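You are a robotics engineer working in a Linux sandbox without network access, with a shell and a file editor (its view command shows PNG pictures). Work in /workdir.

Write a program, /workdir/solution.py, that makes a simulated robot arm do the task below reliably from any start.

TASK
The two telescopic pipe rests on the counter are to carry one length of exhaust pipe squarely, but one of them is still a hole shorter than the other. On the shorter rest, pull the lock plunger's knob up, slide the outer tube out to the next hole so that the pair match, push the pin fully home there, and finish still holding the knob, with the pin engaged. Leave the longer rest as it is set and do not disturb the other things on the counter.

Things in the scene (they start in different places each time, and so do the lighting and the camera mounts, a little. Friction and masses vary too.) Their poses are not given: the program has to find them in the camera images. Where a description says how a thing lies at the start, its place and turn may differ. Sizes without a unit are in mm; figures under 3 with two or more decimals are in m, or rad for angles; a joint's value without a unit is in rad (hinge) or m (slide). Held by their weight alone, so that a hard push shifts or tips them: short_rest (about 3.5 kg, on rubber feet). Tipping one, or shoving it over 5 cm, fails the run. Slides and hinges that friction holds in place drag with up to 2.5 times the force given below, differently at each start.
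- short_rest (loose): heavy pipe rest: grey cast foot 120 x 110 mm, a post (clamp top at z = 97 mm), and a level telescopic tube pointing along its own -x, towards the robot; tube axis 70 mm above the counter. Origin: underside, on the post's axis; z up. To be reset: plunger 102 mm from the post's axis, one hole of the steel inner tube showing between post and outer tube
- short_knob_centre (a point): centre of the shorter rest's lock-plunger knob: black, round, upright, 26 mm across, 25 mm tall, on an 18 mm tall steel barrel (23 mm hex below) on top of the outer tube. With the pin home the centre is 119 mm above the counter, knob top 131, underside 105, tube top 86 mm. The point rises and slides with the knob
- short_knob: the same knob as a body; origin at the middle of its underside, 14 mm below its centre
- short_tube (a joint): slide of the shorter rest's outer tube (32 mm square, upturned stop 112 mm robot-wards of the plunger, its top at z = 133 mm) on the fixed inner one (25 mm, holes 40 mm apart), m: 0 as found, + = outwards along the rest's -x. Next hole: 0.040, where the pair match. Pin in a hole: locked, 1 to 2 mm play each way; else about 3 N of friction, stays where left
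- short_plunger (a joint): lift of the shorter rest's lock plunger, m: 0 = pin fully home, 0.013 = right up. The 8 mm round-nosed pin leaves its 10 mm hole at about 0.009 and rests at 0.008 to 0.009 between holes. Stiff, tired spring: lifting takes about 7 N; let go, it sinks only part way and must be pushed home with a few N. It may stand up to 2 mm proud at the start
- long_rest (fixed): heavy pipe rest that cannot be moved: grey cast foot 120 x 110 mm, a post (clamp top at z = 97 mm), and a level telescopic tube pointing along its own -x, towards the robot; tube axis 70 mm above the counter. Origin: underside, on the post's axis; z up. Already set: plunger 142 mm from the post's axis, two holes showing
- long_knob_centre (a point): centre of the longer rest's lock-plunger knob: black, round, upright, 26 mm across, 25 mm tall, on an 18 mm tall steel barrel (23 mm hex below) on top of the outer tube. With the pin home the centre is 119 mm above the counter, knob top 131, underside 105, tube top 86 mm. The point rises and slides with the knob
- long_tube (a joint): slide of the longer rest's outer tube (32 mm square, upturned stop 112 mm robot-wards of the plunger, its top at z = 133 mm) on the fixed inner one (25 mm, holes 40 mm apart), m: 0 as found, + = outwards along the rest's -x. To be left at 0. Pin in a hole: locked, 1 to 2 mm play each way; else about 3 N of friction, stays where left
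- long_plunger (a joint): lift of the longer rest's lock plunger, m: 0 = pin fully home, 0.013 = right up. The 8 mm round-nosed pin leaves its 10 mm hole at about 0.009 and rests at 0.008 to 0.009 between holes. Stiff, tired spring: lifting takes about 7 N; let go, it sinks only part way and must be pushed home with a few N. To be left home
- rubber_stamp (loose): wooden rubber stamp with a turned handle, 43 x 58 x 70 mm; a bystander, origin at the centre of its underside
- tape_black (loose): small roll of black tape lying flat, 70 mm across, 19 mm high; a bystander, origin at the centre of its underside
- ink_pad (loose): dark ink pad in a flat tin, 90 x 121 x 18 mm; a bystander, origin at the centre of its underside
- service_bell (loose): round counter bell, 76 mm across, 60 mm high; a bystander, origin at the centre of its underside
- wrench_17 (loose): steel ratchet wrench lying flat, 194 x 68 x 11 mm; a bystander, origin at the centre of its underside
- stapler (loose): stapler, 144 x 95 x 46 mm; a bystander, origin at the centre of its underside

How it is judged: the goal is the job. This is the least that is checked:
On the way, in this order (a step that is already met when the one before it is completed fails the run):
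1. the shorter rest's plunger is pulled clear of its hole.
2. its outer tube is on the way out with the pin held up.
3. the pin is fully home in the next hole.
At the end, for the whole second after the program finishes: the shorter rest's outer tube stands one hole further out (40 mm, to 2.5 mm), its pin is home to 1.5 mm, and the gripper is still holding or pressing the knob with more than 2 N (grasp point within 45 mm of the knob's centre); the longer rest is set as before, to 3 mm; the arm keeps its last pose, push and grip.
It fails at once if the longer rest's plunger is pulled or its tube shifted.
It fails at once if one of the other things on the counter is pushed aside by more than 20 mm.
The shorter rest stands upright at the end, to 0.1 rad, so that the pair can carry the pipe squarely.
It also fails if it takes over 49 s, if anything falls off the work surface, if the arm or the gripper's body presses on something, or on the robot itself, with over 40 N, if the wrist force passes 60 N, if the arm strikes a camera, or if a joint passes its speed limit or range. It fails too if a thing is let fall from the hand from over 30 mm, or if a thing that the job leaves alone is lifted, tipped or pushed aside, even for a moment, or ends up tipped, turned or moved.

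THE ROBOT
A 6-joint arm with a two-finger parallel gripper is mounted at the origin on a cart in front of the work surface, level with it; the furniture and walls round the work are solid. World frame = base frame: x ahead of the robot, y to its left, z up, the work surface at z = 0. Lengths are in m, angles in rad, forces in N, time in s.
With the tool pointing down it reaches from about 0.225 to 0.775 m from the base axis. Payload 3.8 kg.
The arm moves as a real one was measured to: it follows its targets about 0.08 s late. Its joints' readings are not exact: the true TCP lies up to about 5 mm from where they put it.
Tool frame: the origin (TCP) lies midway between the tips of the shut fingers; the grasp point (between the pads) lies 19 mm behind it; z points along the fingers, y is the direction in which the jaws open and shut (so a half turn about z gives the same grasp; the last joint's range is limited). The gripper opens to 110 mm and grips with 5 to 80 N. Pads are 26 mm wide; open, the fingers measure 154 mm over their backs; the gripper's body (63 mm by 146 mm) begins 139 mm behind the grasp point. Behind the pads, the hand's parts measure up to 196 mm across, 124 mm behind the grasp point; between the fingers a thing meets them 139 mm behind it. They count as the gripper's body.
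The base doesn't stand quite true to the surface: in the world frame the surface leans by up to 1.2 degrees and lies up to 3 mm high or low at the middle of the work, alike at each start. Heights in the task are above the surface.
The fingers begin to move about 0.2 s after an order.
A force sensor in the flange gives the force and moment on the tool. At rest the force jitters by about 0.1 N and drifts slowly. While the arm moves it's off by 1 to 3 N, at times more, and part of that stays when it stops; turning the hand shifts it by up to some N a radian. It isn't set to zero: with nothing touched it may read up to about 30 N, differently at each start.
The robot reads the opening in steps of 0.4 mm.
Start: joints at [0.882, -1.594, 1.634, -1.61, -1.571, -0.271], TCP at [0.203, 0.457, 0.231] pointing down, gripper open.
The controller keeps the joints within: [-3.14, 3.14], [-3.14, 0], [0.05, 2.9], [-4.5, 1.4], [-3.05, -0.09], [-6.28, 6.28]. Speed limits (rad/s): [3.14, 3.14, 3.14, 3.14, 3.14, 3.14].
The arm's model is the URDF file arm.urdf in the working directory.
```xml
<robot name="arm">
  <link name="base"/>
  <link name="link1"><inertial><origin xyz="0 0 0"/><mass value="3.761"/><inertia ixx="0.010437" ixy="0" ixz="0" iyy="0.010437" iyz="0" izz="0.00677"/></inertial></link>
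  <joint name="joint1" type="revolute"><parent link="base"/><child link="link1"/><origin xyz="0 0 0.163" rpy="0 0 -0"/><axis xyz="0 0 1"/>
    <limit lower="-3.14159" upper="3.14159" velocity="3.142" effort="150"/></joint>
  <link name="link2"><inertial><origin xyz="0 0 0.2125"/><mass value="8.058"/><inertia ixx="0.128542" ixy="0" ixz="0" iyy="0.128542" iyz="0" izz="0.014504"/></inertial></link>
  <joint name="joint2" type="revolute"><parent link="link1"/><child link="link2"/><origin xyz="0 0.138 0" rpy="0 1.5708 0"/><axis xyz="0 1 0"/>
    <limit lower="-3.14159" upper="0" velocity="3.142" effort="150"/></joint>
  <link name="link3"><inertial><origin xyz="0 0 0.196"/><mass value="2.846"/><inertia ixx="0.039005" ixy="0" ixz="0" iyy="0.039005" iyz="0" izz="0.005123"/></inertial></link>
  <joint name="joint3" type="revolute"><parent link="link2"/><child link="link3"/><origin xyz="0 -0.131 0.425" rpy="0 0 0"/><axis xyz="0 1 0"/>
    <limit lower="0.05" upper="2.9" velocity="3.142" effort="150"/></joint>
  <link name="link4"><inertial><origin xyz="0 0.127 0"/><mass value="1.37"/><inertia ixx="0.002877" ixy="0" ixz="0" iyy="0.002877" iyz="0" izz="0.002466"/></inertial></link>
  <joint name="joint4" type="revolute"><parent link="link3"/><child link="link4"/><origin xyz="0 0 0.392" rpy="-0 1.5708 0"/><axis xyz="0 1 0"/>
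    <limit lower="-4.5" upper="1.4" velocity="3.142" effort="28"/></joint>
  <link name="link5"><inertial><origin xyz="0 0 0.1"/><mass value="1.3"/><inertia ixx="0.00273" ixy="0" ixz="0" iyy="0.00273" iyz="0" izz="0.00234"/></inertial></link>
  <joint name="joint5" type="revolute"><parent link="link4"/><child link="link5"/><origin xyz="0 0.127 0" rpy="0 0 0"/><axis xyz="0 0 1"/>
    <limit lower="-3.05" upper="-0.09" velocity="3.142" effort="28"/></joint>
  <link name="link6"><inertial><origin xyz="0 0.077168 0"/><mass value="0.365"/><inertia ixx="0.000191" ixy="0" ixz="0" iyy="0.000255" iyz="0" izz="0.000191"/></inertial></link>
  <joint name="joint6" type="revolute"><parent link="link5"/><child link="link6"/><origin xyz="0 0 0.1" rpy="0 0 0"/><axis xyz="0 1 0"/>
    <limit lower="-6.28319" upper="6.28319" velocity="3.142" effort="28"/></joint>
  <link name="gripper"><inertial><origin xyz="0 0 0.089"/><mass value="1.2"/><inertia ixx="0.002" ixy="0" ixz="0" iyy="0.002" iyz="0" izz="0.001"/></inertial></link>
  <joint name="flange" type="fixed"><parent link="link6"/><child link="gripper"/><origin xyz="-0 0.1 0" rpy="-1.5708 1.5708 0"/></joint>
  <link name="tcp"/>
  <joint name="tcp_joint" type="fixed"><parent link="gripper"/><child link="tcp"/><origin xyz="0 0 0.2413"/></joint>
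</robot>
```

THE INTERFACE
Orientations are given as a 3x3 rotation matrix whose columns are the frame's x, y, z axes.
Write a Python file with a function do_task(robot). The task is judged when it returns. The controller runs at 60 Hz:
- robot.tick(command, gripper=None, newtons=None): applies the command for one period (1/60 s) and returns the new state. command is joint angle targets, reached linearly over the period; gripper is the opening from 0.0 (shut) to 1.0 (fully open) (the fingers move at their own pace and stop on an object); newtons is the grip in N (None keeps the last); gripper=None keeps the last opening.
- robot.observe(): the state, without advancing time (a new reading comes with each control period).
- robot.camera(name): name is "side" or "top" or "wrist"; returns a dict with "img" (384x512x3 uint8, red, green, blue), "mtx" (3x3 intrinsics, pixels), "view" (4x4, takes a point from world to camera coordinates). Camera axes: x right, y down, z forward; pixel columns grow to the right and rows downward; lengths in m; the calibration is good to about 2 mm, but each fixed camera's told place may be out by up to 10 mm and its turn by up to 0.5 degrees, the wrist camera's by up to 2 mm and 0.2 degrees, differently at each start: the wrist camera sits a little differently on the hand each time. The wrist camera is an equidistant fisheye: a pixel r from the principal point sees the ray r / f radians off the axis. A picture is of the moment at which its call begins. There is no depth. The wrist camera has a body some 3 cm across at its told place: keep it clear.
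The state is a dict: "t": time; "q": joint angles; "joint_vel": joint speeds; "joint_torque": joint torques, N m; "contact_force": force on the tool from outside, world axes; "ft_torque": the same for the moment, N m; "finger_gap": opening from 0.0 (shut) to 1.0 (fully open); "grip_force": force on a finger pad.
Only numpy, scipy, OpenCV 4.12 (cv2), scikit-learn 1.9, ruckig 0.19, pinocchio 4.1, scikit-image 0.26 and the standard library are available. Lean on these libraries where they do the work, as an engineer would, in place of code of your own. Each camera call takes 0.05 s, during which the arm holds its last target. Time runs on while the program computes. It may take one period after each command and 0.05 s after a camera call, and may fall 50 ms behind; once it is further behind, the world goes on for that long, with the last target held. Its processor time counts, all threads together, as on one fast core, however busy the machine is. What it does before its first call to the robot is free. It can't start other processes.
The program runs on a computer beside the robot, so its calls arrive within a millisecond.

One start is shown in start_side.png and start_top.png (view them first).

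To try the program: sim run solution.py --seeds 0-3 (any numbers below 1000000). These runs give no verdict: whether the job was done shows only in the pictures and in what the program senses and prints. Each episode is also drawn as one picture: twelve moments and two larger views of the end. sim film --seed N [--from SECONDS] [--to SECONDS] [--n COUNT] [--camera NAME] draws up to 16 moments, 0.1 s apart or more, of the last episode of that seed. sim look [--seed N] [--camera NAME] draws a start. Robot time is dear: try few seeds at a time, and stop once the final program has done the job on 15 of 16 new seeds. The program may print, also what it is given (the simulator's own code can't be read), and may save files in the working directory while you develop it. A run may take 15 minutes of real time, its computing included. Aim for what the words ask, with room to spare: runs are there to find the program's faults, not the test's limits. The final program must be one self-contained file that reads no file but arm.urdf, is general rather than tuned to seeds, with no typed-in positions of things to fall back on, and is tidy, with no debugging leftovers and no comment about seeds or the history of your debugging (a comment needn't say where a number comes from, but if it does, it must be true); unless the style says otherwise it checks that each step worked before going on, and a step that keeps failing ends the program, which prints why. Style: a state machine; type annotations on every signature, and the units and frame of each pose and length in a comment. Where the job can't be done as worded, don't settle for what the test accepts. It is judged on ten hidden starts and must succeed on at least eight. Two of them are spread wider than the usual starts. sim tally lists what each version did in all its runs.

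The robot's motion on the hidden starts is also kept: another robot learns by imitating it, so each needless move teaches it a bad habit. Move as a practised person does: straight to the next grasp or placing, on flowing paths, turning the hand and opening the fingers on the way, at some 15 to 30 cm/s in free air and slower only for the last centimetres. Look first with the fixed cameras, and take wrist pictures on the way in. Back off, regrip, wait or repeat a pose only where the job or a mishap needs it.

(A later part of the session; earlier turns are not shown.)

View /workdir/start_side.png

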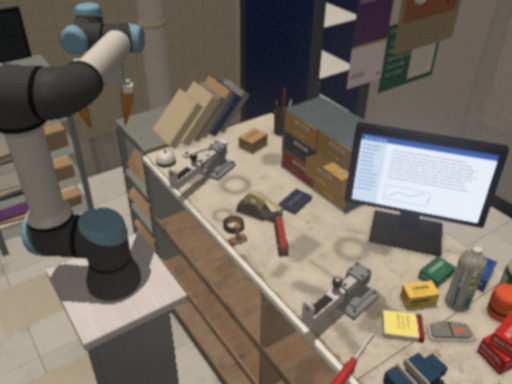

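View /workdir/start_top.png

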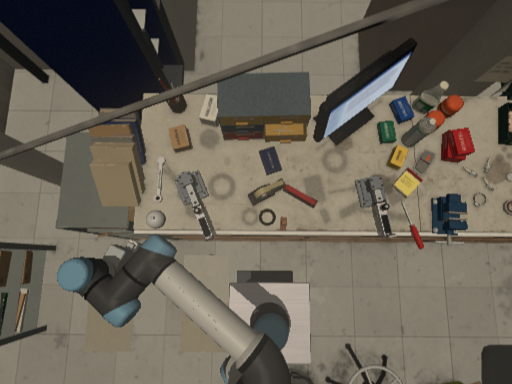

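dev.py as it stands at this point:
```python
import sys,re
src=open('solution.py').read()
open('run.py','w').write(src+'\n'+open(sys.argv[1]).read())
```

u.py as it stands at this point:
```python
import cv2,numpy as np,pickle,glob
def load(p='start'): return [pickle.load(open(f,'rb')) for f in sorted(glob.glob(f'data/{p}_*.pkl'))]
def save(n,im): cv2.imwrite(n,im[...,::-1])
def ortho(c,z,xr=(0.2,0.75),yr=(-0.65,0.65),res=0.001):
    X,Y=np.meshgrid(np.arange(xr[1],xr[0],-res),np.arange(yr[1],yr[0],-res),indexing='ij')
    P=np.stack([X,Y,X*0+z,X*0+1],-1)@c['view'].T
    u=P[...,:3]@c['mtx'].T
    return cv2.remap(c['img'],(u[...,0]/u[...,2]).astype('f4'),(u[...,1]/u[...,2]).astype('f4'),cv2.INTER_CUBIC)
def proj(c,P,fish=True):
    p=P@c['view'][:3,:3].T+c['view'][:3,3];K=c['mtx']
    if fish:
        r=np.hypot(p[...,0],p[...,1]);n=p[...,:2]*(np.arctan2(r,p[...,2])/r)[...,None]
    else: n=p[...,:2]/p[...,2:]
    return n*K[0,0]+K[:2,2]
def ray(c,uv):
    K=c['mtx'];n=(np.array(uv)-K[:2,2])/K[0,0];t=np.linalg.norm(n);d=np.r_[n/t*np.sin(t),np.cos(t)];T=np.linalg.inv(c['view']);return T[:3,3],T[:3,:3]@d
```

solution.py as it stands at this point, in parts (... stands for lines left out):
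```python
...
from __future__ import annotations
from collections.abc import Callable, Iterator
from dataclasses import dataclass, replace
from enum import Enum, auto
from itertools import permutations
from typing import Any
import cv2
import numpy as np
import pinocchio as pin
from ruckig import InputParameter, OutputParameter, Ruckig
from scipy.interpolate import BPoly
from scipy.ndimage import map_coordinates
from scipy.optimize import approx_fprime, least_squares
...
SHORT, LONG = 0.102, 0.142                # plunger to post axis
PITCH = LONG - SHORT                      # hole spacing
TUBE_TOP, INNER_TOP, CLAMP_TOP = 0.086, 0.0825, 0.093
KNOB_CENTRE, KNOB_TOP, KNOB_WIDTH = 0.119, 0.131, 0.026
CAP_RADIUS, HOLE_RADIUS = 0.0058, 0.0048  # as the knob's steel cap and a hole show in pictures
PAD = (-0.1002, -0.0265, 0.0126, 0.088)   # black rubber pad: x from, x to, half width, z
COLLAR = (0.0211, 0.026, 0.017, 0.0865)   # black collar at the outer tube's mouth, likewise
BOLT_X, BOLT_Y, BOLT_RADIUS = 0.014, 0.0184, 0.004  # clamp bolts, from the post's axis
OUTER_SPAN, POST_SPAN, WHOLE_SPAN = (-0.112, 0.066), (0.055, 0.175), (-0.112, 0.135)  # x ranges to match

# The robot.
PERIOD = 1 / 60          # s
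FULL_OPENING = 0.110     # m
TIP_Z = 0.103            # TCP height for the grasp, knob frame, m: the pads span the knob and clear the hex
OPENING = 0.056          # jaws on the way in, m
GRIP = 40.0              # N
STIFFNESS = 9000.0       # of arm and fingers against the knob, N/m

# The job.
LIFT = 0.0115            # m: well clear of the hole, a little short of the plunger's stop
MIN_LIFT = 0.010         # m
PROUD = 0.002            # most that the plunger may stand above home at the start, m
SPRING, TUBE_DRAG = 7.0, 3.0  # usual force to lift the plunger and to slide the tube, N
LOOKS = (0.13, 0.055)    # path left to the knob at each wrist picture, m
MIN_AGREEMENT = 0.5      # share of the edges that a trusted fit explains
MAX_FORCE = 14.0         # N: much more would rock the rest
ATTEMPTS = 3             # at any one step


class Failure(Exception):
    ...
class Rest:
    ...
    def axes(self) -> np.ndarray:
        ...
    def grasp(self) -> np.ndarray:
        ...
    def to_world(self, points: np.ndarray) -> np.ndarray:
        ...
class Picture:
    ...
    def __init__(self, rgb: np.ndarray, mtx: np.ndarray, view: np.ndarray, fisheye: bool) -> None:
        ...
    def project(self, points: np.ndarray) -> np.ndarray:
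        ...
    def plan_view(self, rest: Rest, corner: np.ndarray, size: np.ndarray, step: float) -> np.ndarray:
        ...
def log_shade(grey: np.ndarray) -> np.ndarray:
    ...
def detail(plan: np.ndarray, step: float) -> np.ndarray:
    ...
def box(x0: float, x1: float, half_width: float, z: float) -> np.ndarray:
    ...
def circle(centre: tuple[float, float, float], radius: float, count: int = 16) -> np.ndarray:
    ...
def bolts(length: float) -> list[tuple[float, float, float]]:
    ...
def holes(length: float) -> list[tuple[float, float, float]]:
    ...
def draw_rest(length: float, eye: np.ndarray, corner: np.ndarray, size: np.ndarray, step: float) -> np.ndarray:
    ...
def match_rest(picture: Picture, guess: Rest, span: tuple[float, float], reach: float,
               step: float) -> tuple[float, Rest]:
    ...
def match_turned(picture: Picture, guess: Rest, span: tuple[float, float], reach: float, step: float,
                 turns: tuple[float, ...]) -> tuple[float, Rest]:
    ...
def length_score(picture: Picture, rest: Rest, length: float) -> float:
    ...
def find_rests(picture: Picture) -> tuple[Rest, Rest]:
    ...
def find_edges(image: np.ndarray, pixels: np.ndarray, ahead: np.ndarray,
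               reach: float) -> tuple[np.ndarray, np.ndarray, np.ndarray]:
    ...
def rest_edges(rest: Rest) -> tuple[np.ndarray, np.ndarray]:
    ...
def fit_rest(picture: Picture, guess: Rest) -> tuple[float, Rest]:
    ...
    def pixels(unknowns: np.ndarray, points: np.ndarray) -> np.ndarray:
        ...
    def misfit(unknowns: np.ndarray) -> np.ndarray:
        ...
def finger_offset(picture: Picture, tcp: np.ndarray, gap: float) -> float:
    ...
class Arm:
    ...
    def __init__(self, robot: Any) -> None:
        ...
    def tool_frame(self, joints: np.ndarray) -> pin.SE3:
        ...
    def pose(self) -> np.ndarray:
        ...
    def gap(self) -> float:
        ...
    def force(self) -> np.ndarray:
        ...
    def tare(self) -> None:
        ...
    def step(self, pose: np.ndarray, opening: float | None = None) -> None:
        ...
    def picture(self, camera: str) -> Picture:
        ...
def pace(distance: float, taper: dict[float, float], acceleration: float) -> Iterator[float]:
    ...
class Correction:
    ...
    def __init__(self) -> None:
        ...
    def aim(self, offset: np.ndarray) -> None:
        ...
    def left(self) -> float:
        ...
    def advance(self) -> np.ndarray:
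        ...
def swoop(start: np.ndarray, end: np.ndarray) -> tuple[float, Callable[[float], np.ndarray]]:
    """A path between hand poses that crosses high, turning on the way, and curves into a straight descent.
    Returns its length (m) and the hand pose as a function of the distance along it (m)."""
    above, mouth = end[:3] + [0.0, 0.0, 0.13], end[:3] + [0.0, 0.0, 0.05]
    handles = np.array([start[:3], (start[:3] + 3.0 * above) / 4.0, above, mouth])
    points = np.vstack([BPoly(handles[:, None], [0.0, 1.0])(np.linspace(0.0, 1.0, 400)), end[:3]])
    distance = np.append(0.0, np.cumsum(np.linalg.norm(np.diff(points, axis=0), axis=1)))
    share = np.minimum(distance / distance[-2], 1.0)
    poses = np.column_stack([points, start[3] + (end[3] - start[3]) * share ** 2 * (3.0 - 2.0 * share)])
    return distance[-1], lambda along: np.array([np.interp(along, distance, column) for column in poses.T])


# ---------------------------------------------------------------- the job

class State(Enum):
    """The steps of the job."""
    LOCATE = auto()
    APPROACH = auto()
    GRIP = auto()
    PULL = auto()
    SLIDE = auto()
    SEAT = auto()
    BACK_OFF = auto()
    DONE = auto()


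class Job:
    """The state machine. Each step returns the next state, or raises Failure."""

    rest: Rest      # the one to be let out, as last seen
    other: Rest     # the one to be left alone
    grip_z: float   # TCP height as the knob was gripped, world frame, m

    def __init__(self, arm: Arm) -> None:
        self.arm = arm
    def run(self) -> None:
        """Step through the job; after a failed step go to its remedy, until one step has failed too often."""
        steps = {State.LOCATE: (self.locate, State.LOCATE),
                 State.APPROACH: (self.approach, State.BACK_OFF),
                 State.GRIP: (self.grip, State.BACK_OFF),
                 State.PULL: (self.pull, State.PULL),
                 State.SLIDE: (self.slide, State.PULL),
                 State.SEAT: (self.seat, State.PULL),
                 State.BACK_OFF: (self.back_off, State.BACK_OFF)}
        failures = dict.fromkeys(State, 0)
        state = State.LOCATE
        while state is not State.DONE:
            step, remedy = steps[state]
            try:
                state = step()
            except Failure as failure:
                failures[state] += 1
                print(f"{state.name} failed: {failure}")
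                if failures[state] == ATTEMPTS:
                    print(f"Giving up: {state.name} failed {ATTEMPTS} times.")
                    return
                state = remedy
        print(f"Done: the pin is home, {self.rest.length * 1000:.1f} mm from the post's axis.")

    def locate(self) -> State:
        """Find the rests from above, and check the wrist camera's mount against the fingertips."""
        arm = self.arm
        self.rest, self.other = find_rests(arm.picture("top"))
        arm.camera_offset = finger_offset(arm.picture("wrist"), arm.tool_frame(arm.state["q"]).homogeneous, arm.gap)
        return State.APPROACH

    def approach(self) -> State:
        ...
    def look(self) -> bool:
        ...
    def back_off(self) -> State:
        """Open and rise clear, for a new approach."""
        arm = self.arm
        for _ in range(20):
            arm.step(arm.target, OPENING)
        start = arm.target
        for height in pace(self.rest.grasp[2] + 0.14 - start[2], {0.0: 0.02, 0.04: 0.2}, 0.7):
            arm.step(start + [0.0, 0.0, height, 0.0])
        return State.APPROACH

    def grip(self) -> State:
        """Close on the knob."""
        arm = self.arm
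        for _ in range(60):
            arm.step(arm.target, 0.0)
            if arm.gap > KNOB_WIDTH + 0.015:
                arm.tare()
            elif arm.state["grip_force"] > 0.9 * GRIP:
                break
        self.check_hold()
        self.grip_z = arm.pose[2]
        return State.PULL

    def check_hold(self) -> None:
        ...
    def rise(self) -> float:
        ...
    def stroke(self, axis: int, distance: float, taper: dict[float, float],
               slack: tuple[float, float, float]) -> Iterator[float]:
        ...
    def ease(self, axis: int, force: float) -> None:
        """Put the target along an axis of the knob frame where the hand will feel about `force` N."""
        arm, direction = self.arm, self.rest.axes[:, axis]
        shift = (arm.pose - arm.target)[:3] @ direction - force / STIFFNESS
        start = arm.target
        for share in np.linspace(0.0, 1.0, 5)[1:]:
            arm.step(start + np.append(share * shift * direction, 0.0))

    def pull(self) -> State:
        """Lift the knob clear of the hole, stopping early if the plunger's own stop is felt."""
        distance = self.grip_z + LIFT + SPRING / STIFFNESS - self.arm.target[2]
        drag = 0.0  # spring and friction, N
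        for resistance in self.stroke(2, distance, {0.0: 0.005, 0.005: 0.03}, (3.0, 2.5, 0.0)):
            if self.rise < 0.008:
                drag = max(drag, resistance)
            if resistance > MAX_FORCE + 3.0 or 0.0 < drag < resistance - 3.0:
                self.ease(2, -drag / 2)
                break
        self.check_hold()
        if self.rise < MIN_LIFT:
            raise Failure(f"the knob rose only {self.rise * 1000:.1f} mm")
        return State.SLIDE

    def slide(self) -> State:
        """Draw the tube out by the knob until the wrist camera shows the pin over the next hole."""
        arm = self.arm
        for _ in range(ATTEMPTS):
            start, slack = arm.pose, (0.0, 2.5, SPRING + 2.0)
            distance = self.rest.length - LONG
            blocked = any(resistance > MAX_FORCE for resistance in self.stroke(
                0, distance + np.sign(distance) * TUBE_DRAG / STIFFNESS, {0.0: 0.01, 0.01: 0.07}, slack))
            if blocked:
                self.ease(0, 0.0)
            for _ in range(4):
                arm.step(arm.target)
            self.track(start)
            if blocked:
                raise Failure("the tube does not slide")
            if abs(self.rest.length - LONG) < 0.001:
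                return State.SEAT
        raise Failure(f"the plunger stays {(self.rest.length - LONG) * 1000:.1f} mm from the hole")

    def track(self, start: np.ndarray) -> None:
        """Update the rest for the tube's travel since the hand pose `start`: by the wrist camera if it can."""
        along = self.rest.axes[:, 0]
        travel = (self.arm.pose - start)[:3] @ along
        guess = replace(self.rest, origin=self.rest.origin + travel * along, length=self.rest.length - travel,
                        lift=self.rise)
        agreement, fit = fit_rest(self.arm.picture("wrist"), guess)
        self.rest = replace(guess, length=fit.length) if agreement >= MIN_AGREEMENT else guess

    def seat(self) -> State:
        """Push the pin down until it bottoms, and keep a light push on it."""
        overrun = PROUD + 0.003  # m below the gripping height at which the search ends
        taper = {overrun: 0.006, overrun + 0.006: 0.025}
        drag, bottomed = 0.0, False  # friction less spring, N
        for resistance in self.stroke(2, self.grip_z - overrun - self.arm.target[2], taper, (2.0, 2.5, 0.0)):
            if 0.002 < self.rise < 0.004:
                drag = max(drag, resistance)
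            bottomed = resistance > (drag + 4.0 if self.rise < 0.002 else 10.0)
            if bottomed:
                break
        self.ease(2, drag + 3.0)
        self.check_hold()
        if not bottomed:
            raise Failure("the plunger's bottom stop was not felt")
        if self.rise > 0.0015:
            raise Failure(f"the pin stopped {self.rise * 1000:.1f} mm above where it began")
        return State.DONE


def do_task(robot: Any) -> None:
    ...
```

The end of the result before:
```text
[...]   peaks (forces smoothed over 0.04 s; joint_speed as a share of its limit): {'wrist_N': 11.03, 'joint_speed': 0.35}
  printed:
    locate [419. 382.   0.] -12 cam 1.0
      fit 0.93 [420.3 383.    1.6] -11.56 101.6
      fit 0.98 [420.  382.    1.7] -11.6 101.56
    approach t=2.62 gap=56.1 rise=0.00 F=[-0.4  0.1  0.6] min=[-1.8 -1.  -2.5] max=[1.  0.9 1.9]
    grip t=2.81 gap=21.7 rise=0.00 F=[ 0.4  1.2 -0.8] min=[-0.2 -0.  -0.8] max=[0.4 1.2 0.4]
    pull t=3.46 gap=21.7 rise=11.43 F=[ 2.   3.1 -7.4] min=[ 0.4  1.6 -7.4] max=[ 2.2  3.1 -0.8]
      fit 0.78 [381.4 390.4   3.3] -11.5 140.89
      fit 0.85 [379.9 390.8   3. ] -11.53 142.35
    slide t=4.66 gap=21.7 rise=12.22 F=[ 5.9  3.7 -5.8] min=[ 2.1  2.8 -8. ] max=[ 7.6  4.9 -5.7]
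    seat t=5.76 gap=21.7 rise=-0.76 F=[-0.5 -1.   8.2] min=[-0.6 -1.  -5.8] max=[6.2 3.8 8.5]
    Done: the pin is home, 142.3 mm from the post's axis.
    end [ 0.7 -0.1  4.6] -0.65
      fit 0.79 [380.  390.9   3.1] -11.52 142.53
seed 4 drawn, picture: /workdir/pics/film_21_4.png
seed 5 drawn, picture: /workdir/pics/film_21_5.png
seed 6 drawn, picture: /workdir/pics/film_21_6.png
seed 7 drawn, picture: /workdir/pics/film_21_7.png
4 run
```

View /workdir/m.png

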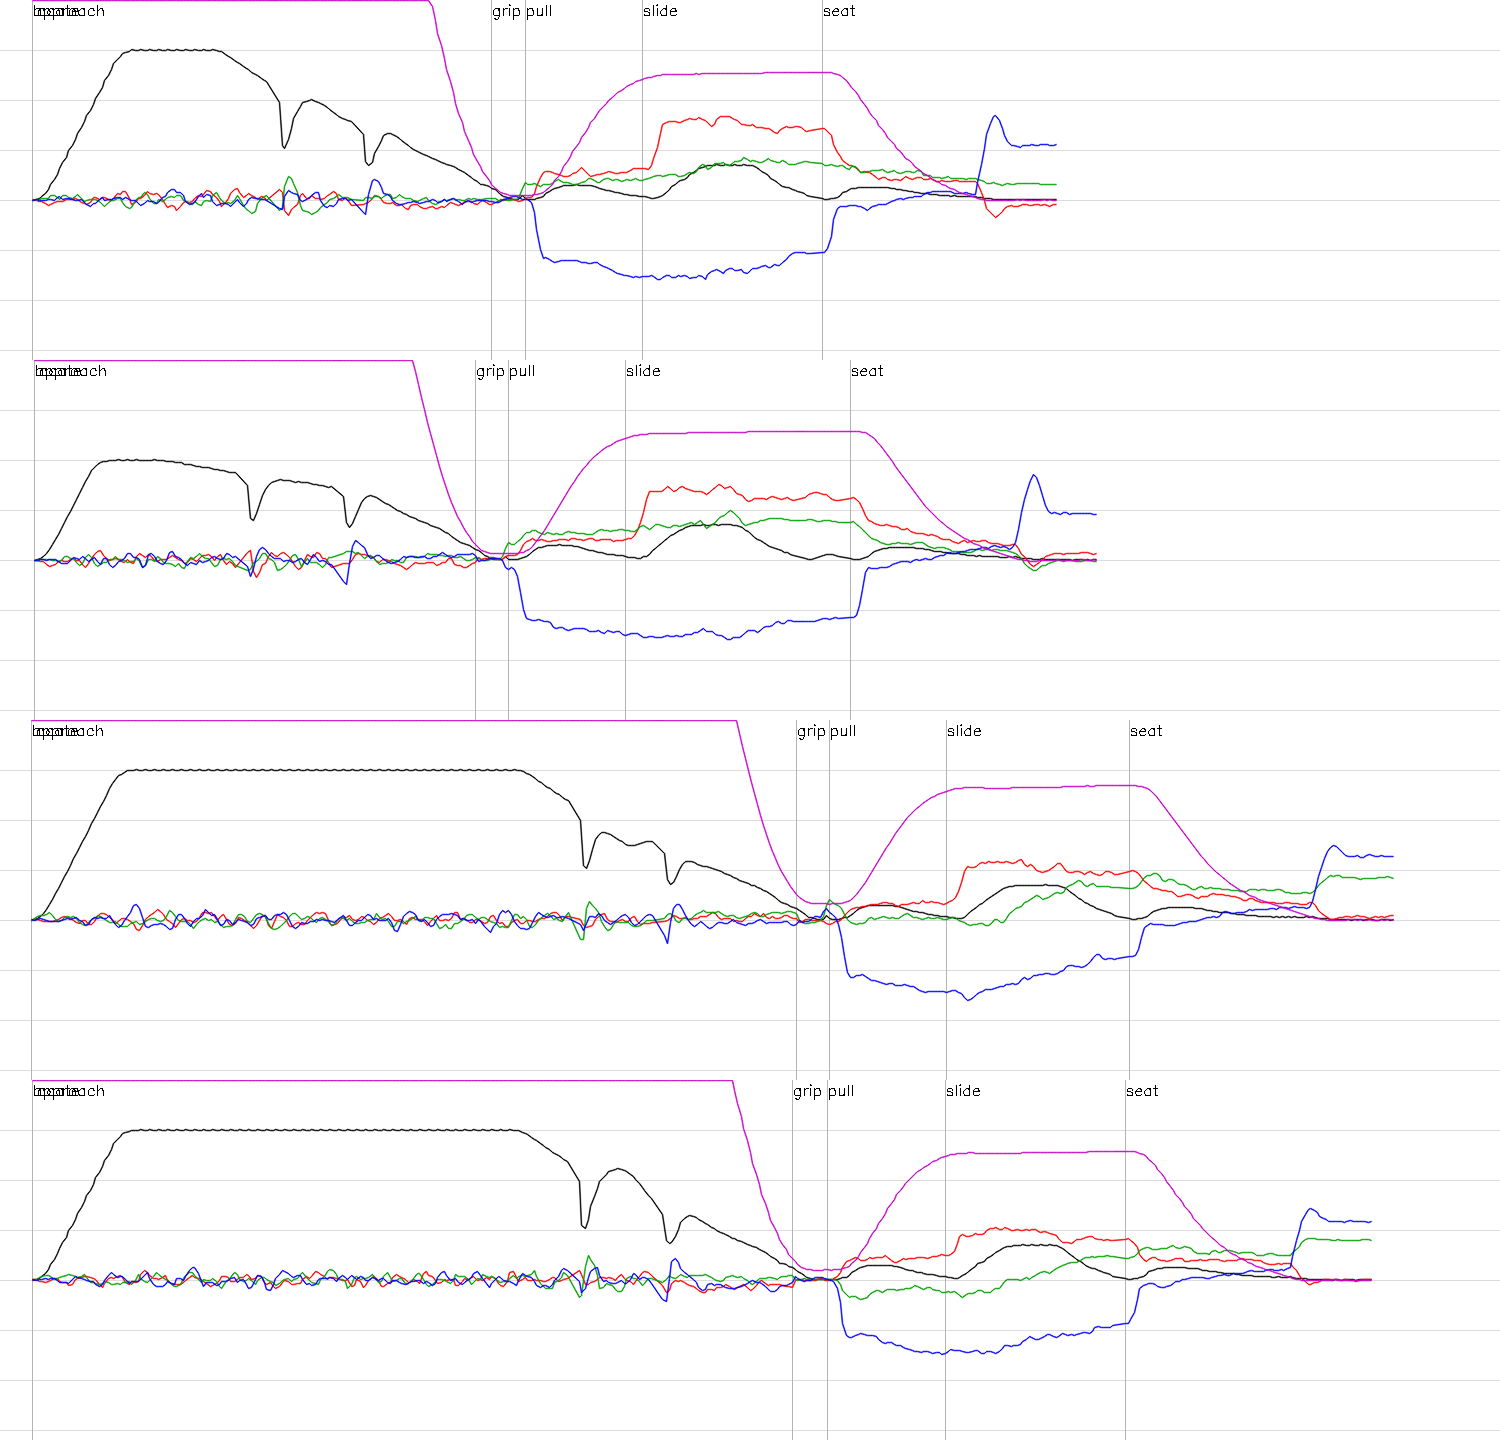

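```bash
cd /workdir; python - <<'E'
s=open('solution.py').read()
def rep(a,b):
    global s
    assert s.count(a)==1,a
    s=s.replace(a,b)
def cut(a,b,new):
    global s
    i=s.index(a);j=s.index(b,i);s=s[:i]+new+s[j:]
rep('SPRING, TUBE_DRAG = 7.0, 3.0  # usual force to lift the plunger and to slide the tube, N\n','SPRING = 7.0             # usual force to lift the plunger, N\nFLEX = 0.001             # by which the knob trails the ordered hand pose in a slide, m\n')
rep('''    grip_z: float   # TCP height as the knob was gripped, world frame, m
''','''    grip_z: float   # TCP height as the knob was gripped, world frame, m
    lift: float     # how far above that the next pull goes, m
    goal: float     # plunger to post axis with the pin over the next hole, m
''')
rep('self.grip_z = arm.pose[2]','self.grip_z, self.lift, self.goal = arm.pose[2], LIFT, self.rest.length + PITCH')
cut('''        distance = self.grip_z + LIFT''','''        self.check_hold()
        if self.rise < MIN''','''        distance = self.grip_z + self.lift + SPRING / STIFFNESS - self.arm.target[2]
        self.lift += 0.001  # another pull is only needed after a mishap, and then goes higher
        drag = SPRING  # spring and friction as felt on the way up, N
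        for resistance in self.stroke(2, distance, {0.0: 0.005, 0.005: 0.03}, (3.0, 2.5, 0.0)):
            if self.rise < 0.008:
                drag = min(max(drag, resistance), MAX_FORCE)
            if resistance > drag + 3.0:
                self.ease(2, -drag / 2)
                break
''')
cut('''            start, slack = arm.pose''','''            if blocked:
                self.ease''','''            start, distance = arm.pose, self.rest.length - self.goal
            if distance < -PITCH / 2:
                distance -= FLEX
            stroke = self.stroke(0, distance, {0.0: 0.01, 0.01: 0.07}, (0.0, 2.5, SPRING + 2.0))
            blocked = any(resistance > MAX_FORCE for resistance in stroke)
''')
rep('''            for _ in range(4):
                arm.step(arm.target)''','''            for _ in range(4):  # the arm catches up
                arm.step(arm.target)''')
rep('abs(self.rest.length - LONG) < 0.001','abs(self.rest.length - self.goal) < 0.0013')
rep('(self.rest.length - LONG) * 1000','(self.rest.length - self.goal) * 1000')
rep('''print(f"Done: the pin is home, {self.rest.length * 1000:.1f} mm from the post's axis.")''','''print(f"Done: the tube is {(self.rest.length - self.goal + PITCH) * 1000:.1f} mm out and the pin is home.")''')
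rep('''        for _ in range(20):
            arm.step(arm.target, OPENING)''','''        for _ in range(20):  # the fingers start late
            arm.step(arm.target, OPENING)''')
rep('''        self.rest, self.other = find_rests''','''        self.rest, self.other = find_rests''')
open('solution.py','w').write(s)
E
cat trace.py > f1.py; cat >> f1.py <<'E'
_fr=find_rests
def find_rests(p):
    a,b=_fr(p);return replace(b,length=SHORT),replace(a,length=LONG)
_seat=Job.seat;_n=[0]
def seat(self):
    _n[0]+=1
    if _n[0]==1:
        for _ in self.stroke(0,.009,{0.:.01,.01:.05},(0,2.5,9)): pass
    return _seat(self)
Job.seat=seat
E
python dev.py f1.py; sim run run.py --seeds 8
cat trace.py > f2.py; cat >> f2.py <<'E'
_fr=find_rests
def find_rests(p):
    a,b=_fr(p);return replace(a,origin=a.origin+[.018,-.018,0],yaw=a.yaw+.04),b
_pull=Job.pull;_n=[0]
def pull(self):
    _n[0]+=1
    return State.SLIDE if _n[0]==1 else _pull(self)
Job.pull=pull
E
python dev.py f2.py; sim run run.py --seeds 9
```

```text
seed 8: ran (12.18 s, 0.07 s of it while the program computed)
  peaks (forces smoothed over 0.04 s; joint_speed as a share of its limit): {'wrist_N': 21.77, 'joint_speed': 0.23}
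  printed:
    locate [456. 287.   0.] 28 cam 1.0
    approach t=1.30 gap=56.1 rise=0.00 F=[0.3 0.2 0.7] min=[-1.1 -1.4 -0.8] max=[1.2 1.  1. ]
    APPROACH failed: seen close up, this is the longer rest
    back_off t=2.20 gap=56.1 rise=0.00 F=[-0.9 -0.4  0.1] min=[-1.4 -1.2 -1.2] max=[3.  0.1 0.6]
      fit 0.91 [ 436.4 -309.     7.9] -23.31 100.91
      fit 0.89 [ 434.5 -308.6    6.5] -23.16 100.98
    approach t=5.62 gap=56.1 rise=0.00 F=[-0.  -0.2 -0.5] min=[-1.4 -1.8 -1.7] max=[1.7 1.8 1.8]
    grip t=5.80 gap=21.7 rise=0.00 F=[-0.2  3.2  0.7] min=[-0.2 -0.3 -0.4] max=[0.1 3.2 0.8]
    pull t=6.45 gap=21.7 rise=11.33 F=[ 2.9  2.8 -7. ] min=[-0.1  1.6 -7.1] max=[3.1 3.7 0.4]
      fit 0.81 [ 397.3 -291.9    7.8] -23.13 141.63
    slide t=7.40 gap=21.7 rise=11.84 F=[ 3.   2.9 -6.3] min=[ 2.8  2.3 -7.6] max=[ 4.7  4.3 -6.3]
    seat t=8.32 gap=21.7 rise=6.14 F=[-9.2  5.7 21.8] min=[-9.5  2.  -2.2] max=[-2.6  6.  22.8]
    SEAT failed: the pin stopped 6.1 mm above where it began
    pull t=8.83 gap=21.7 rise=12.15 F=[  2.8   0.6 -12.7] min=[ -8.1   0.5 -13.4] max=[ 3.2  5.3 18.8]
      fit 0.08 [ 399.6 -292.9    7.1] -23.14 139.35
    slide t=8.98 gap=21.7 rise=11.90 F=[-2.9  2.1 -3.1] min=[ -3.    0.7 -11.2] max=[ 2.6  2.1 -3.1]
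    seat t=9.45 gap=21.7 rise=6.21 F=[-9.   4.8 20.4] min=[-9.2  1.9 -3.4] max=[-2.5  4.9 21.4]
    SEAT failed: the pin stopped 6.2 mm above where it began
    pull t=9.92 gap=21.7 rise=12.30 F=[  2.9  -0.7 -15.7] min=[ -8.1  -0.8 -16.5] max=[ 3.4  4.4 17.4]
      fit 0.17 [ 400.8 -293.3    6.2] -23.2 137.63
    slide t=10.03 gap=21.7 rise=11.92 F=[-3.   1.1 -3.7] min=[ -3.   -0.3 -13.5] max=[ 2.4  1.1 -3.7]
    seat t=10.50 gap=21.7 rise=6.24 F=[-8.7  4.3 19.9] min=[-8.9  1.2 -3.9] max=[-2.2  4.4 20.9]
    SEAT failed: the pin stopped 6.2 mm above where it began
    Giving up: SEAT failed 3 times.
    end [-3.8  2.4  7.6] 6.67
      fit 0.79 [ 403.6 -294.3    7.1] -23.17 134.69
seed 8 drawn, picture: /workdir/pics/film_22_8.png
1 run
seed 9: ran (6.21 s, 0.09 s of it while the program computed)
  peaks (forces smoothed over 0.04 s; joint_speed as a share of its limit): {'wrist_N': 14.13, 'joint_speed': 0.23}
  printed:
    locate [588. 221.   0.] -10 cam -0.5
      fit 0.84 [565.1 235.1   1.9] -10.53 101.33
      fit 0.80 [563.6 235.    1.7] -10.52 101.54
    approach t=3.04 gap=56.1 rise=0.00 F=[ 0.  -0.1 -0.4] min=[-2.7 -1.2 -2.3] max=[2.  1.4 2.4]
    grip t=3.23 gap=21.7 rise=0.00 F=[ 0.5  1.3 -0.7] min=[-0.1 -0.2 -0.7] max=[0.5 1.3 0.2]
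      fit 0.26 [524.3 242.   -1.5] -10.18 142.0
    slide t=4.17 gap=21.7 rise=0.13 F=[ 9.5 -0.  -5.7] min=[ 0.4 -0.7 -8.9] max=[11.5  3.4 -0.7]
    seat t=4.53 gap=21.7 rise=-0.36 F=[ 7.4 -1.4  3.1] min=[ 7.  -1.6 -5.7] max=[10.   0.1  4.1]
    Done: the tube is 39.7 mm out and the pin is home.
    end [ 9.2 -0.7 -2.9] -0.25
      fit 0.07 [524.8 242.   -0.6] -10.5 137.66
seed 9 drawn, picture: /workdir/pics/film_23_9.png
1 run
```

```bash
cd /workdir; python - <<'E'
s=open('solution.py').read()
def rep(a,b):
    global s
    assert s.count(a)==1,a
    s=s.replace(a,b)
def cut(a,b,new):
    global s
    i=s.index(a);j=s.index(b,i);s=s[:i]+new+s[j:]
cut('    def slide(self)','    def seat(self)','''    def slide(self) -> State:
        """Draw the tube out by the knob until the wrist camera shows the pin over the next hole."""
        arm = self.arm
        for _ in range(ATTEMPTS):
            distance = self.rest.length - self.goal
            if distance < -PITCH / 2:
                distance -= FLEX
            # 4 N holds the knob up; a harder pull would only take weight off the rest's feet.
            stroke = self.stroke(0, distance, {0.0: 0.01, 0.01: 0.07}, (0.0, 2.5, 4.0))
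            blocked = any(resistance > MAX_FORCE for resistance in stroke)
            if blocked:
                self.ease(0, 0.0)
            for _ in range(4):  # the arm catches up
                arm.step(arm.target)
            self.measure_length()
            error = abs(self.rest.length - self.goal)
            if error < 0.0013:
                return State.SEAT
            if blocked or error > max(abs(distance) / 2, 0.004):
                break
        raise Failure(f"the tube has stopped {error * 1000:.1f} mm from its place")

    def measure_length(self) -> None:
        """See how far the post is from the held knob: the hand's travel cannot tell if the whole rest came along."""
        picture, along = self.arm.picture("wrist"), self.rest.axes[:, 0]
        origin = self.rest.origin + along * ((self.arm.pose - self.rest.grasp)[:3] @ along)
        held = Rest(origin, self.rest.yaw, LONG, self.rise)
        score, shifted = match_rest(picture, held, CLAMP_SPAN, 0.045, 0.001)
        self.rest = replace(held, length=LONG + (shifted.origin - origin) @ along)
        agreement, fit = fit_rest(picture, self.rest)
        if agreement >= MIN_AGREEMENT:
            self.rest = replace(self.rest, length=fit.length)
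        elif score < 0.5:
            raise Failure("the wrist camera does not show the post")

''')
rep('''OUTER_SPAN, POST_SPAN, WHOLE_SPAN = (-0.112, 0.066), (0.055, 0.175), (-0.112, 0.135)  # x ranges to match
''','''# Ranges of x that are matched against pictures.
OUTER_SPAN = (-0.112, 0.066)              # looks the same on both rests
POST_SPAN = (0.055, 0.175)                # differs between them
WHOLE_SPAN = (-0.112, 0.135)              # all of the shorter rest
CLAMP_SPAN = (0.072, 0.170)               # clamp and first hole, at the longer setting
''')
rep('else 10.0)','else 7.0)')
rep('np.linspace(0.0, 1.0, 5)[1:]','(0.5, 1.0, 1.0, 1.0)')
open('solution.py','w').write(s)
E
cat > t4.py <<'E'
from u import *; from solution import *
for L in load('run'):
    for rgb,m,v,g in L['pics']:
        g=Rest(**g)
        if g.length<.12: continue
        p=Picture(rgb,m,v,True);h=replace(g,length=LONG);sc,sh=match_rest(p,h,CLAMP_SPAN,.045,.001);l=LONG+(sh.origin-h.origin)@h.axes[:,0];a,f=fit_rest(p,replace(h,length=l))
        print(f'{sc:.2f} {l*1e3:.1f} {a:.2f} {f.length*1e3:.1f}',end=' | ')
    print()
E
python t4.py
```

```text
0.54 141.0 0.89 141.5 | 0.54 141.0 0.74 141.6 | 
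0.63 142.0 0.78 142.0 | 0.62 142.0 0.76 142.0 | 
0.66 141.0 0.74 141.7 | 0.66 141.0 0.83 141.8 | 
0.60 141.0 0.81 141.2 | 0.60 141.0 0.76 141.2 | 
0.59 141.0 0.78 140.9 | 0.58 142.0 0.92 142.4 | 0.58 142.0 0.81 142.5 | 
0.62 141.0 0.78 141.2 | 0.61 141.0 0.74 141.3 | 
0.59 141.0 0.92 141.4 | 0.59 141.0 0.81 141.5 | 
0.59 141.0 0.83 141.6 | 0.60 141.0 0.12 138.4 | 0.60 141.0 0.08 140.2 | 0.60 141.0 0.82 136.2 | 
0.58 106.0 0.73 103.4 | 0.58 106.0 0.66 103.0 |
```

```bash
cd /workdir; sed -i 's/elif score < 0.5:/elif score < 0.45:/' solution.py; python dev.py f1.py; sim run run.py --seeds 8;  python dev.py f2.py; sim run run.py --seeds 9
```

```text
seed 8: ran (12.65 s)
  peaks (forces smoothed over 0.04 s; joint_speed as a share of its limit): {'wrist_N': 17.33, 'joint_speed': 0.23}
  printed:
    locate [456. 287.   0.] 28 cam 1.0
    approach t=1.23 gap=56.1 rise=0.00 F=[-0.2 -0.5 -0.1] min=[-1.2 -1.4 -0.8] max=[1.1 0.9 1. ]
    APPROACH failed: seen close up, this is the longer rest
    back_off t=2.13 gap=56.1 rise=0.00 F=[-1.  -0.5 -0.1] min=[-1.4 -1.1 -1.3] max=[ 3.1 -0.2  0.4]
      fit 0.93 [ 436.1 -309.     7.1] -23.26 100.94
      fit 0.91 [ 434.5 -308.6    5.9] -23.14 101.07
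    approach t=5.55 gap=56.1 rise=0.00 F=[-0.3  0.1 -0.4] min=[-1.5 -1.4 -1.6] max=[1.7 2.4 2.1]
    grip t=5.73 gap=21.7 rise=0.00 F=[-0.5  2.8  0.7] min=[-0.5 -0.2 -0.3] max=[0.  2.8 0.8]
    pull t=6.38 gap=21.7 rise=11.33 F=[ 2.8  2.7 -7.1] min=[-0.2  1.6 -7.2] max=[2.9 3.4 0.5]
      fit 0.79 [ 397.3 -292.     7.6] -23.14 141.41
    slide t=7.33 gap=21.7 rise=11.59 F=[ 3.2  3.3 -3.7] min=[ 2.8  2.2 -7.1] max=[ 4.7  4.5 -3.7]
    seat t=8.22 gap=21.7 rise=6.40 F=[-7.2  4.3 16.4] min=[-8.1  2.  -0.9] max=[-2.5  4.6 19.1]
    SEAT failed: the pin stopped 6.4 mm above where it began
    pull t=8.73 gap=21.7 rise=12.10 F=[  2.6   0.7 -11.1] min=[ -5.9   0.4 -13.2] max=[ 3.3  4.  12.3]
      fit 0.81 [ 404.8 -295.1    7.4] -23.14 133.82
    slide t=8.85 gap=21.7 rise=11.88 F=[-2.1  1.9 -3.3] min=[-2.1  0.9 -8.8] max=[ 1.8  1.9 -3.3]
    SLIDE failed: the tube has stopped 7.2 mm from its place
    pull t=9.10 gap=21.7 rise=12.19 F=[  1.3   0.6 -12.4] min=[ -2.7   0.4 -15.2] max=[ 2.2  2.  -2.8]
      fit 0.82 [ 399.1 -292.7    7.8] -23.15 139.66
      fit 0.79 [ 397.8 -292.2    8.2] -23.15 141.01
    slide t=9.77 gap=21.7 rise=11.81 F=[ 3.2  2.1 -4. ] min=[-0.9  0.7 -9.2] max=[ 3.7  2.1 -3.9]
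    seat t=10.97 gap=21.7 rise=-1.68 F=[-2.6  3.   9.1] min=[-2.7  1.9 -4.1] max=[3.2 3.1 9.1]
    Done: the tube is 39.9 mm out and the pin is home.
    end [-2.1  3.   7.9] -1.64
      fit 0.85 [ 397.6 -292.     8. ] -23.12 141.2
seed 8 drawn, picture: /workdir/pics/film_24_8.png
1 run
seed 9: ran (9.05 s)
  peaks (forces smoothed over 0.04 s; joint_speed as a share of its limit): {'wrist_N': 14.12, 'joint_speed': 0.23}
  printed:
    locate [588. 221.   0.] -10 cam -0.5
      fit 0.84 [565.1 235.1   1.8] -10.53 101.35
      fit 0.84 [563.6 235.    1.6] -10.53 101.54
    approach t=2.95 gap=56.1 rise=0.00 F=[ 0.4  0.3 -0.4] min=[-2.3 -1.4 -1.9] max=[2.1 0.9 1.9]
    grip t=3.13 gap=21.7 rise=0.00 F=[ 0.4  1.2 -0.4] min=[-0.1 -0.4 -0.4] max=[0.4 1.2 0.2]
      fit 0.70 [524.5 242.1  -1.2] -10.37 103.51
    slide t=4.08 gap=21.7 rise=-0.66 F=[ 9.4  0.6 -4.8] min=[ 0.3 -0.8 -9.2] max=[11.4  3.4 -0.6]
    SLIDE failed: the tube has stopped 38.0 mm from its place
    pull t=4.82 gap=21.7 rise=11.45 F=[ 4.5 -0.5 -7.1] min=[ 4.5 -0.9 -8.6] max=[10.5  0.8 -4.8]
      fit 0.67 [487.4 249.2   3.6] -10.28 147.61
      fit 0.72 [491.8 248.3   3.9] -10.27 143.87
      fit 0.69 [494.1 247.8   3.9] -10.27 141.36
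    slide t=6.48 gap=21.7 rise=11.22 F=[-5.   0.2 -1.3] min=[-6.1 -0.5 -7.2] max=[ 6.7  1.9 -0.9]
    seat t=7.37 gap=21.7 rise=-0.05 F=[-5.5 -1.2  7.7] min=[-5.5 -1.2 -1.1] max=[-2.5  0.5  7.7]
    Done: the tube is 39.8 mm out and the pin is home.
    end [-5.3 -1.1  7.4] -0.03
      fit 0.71 [494.  247.9   3.6] -10.3 141.17
seed 9 drawn, picture: /workdir/pics/film_25_9.png
1 run
```

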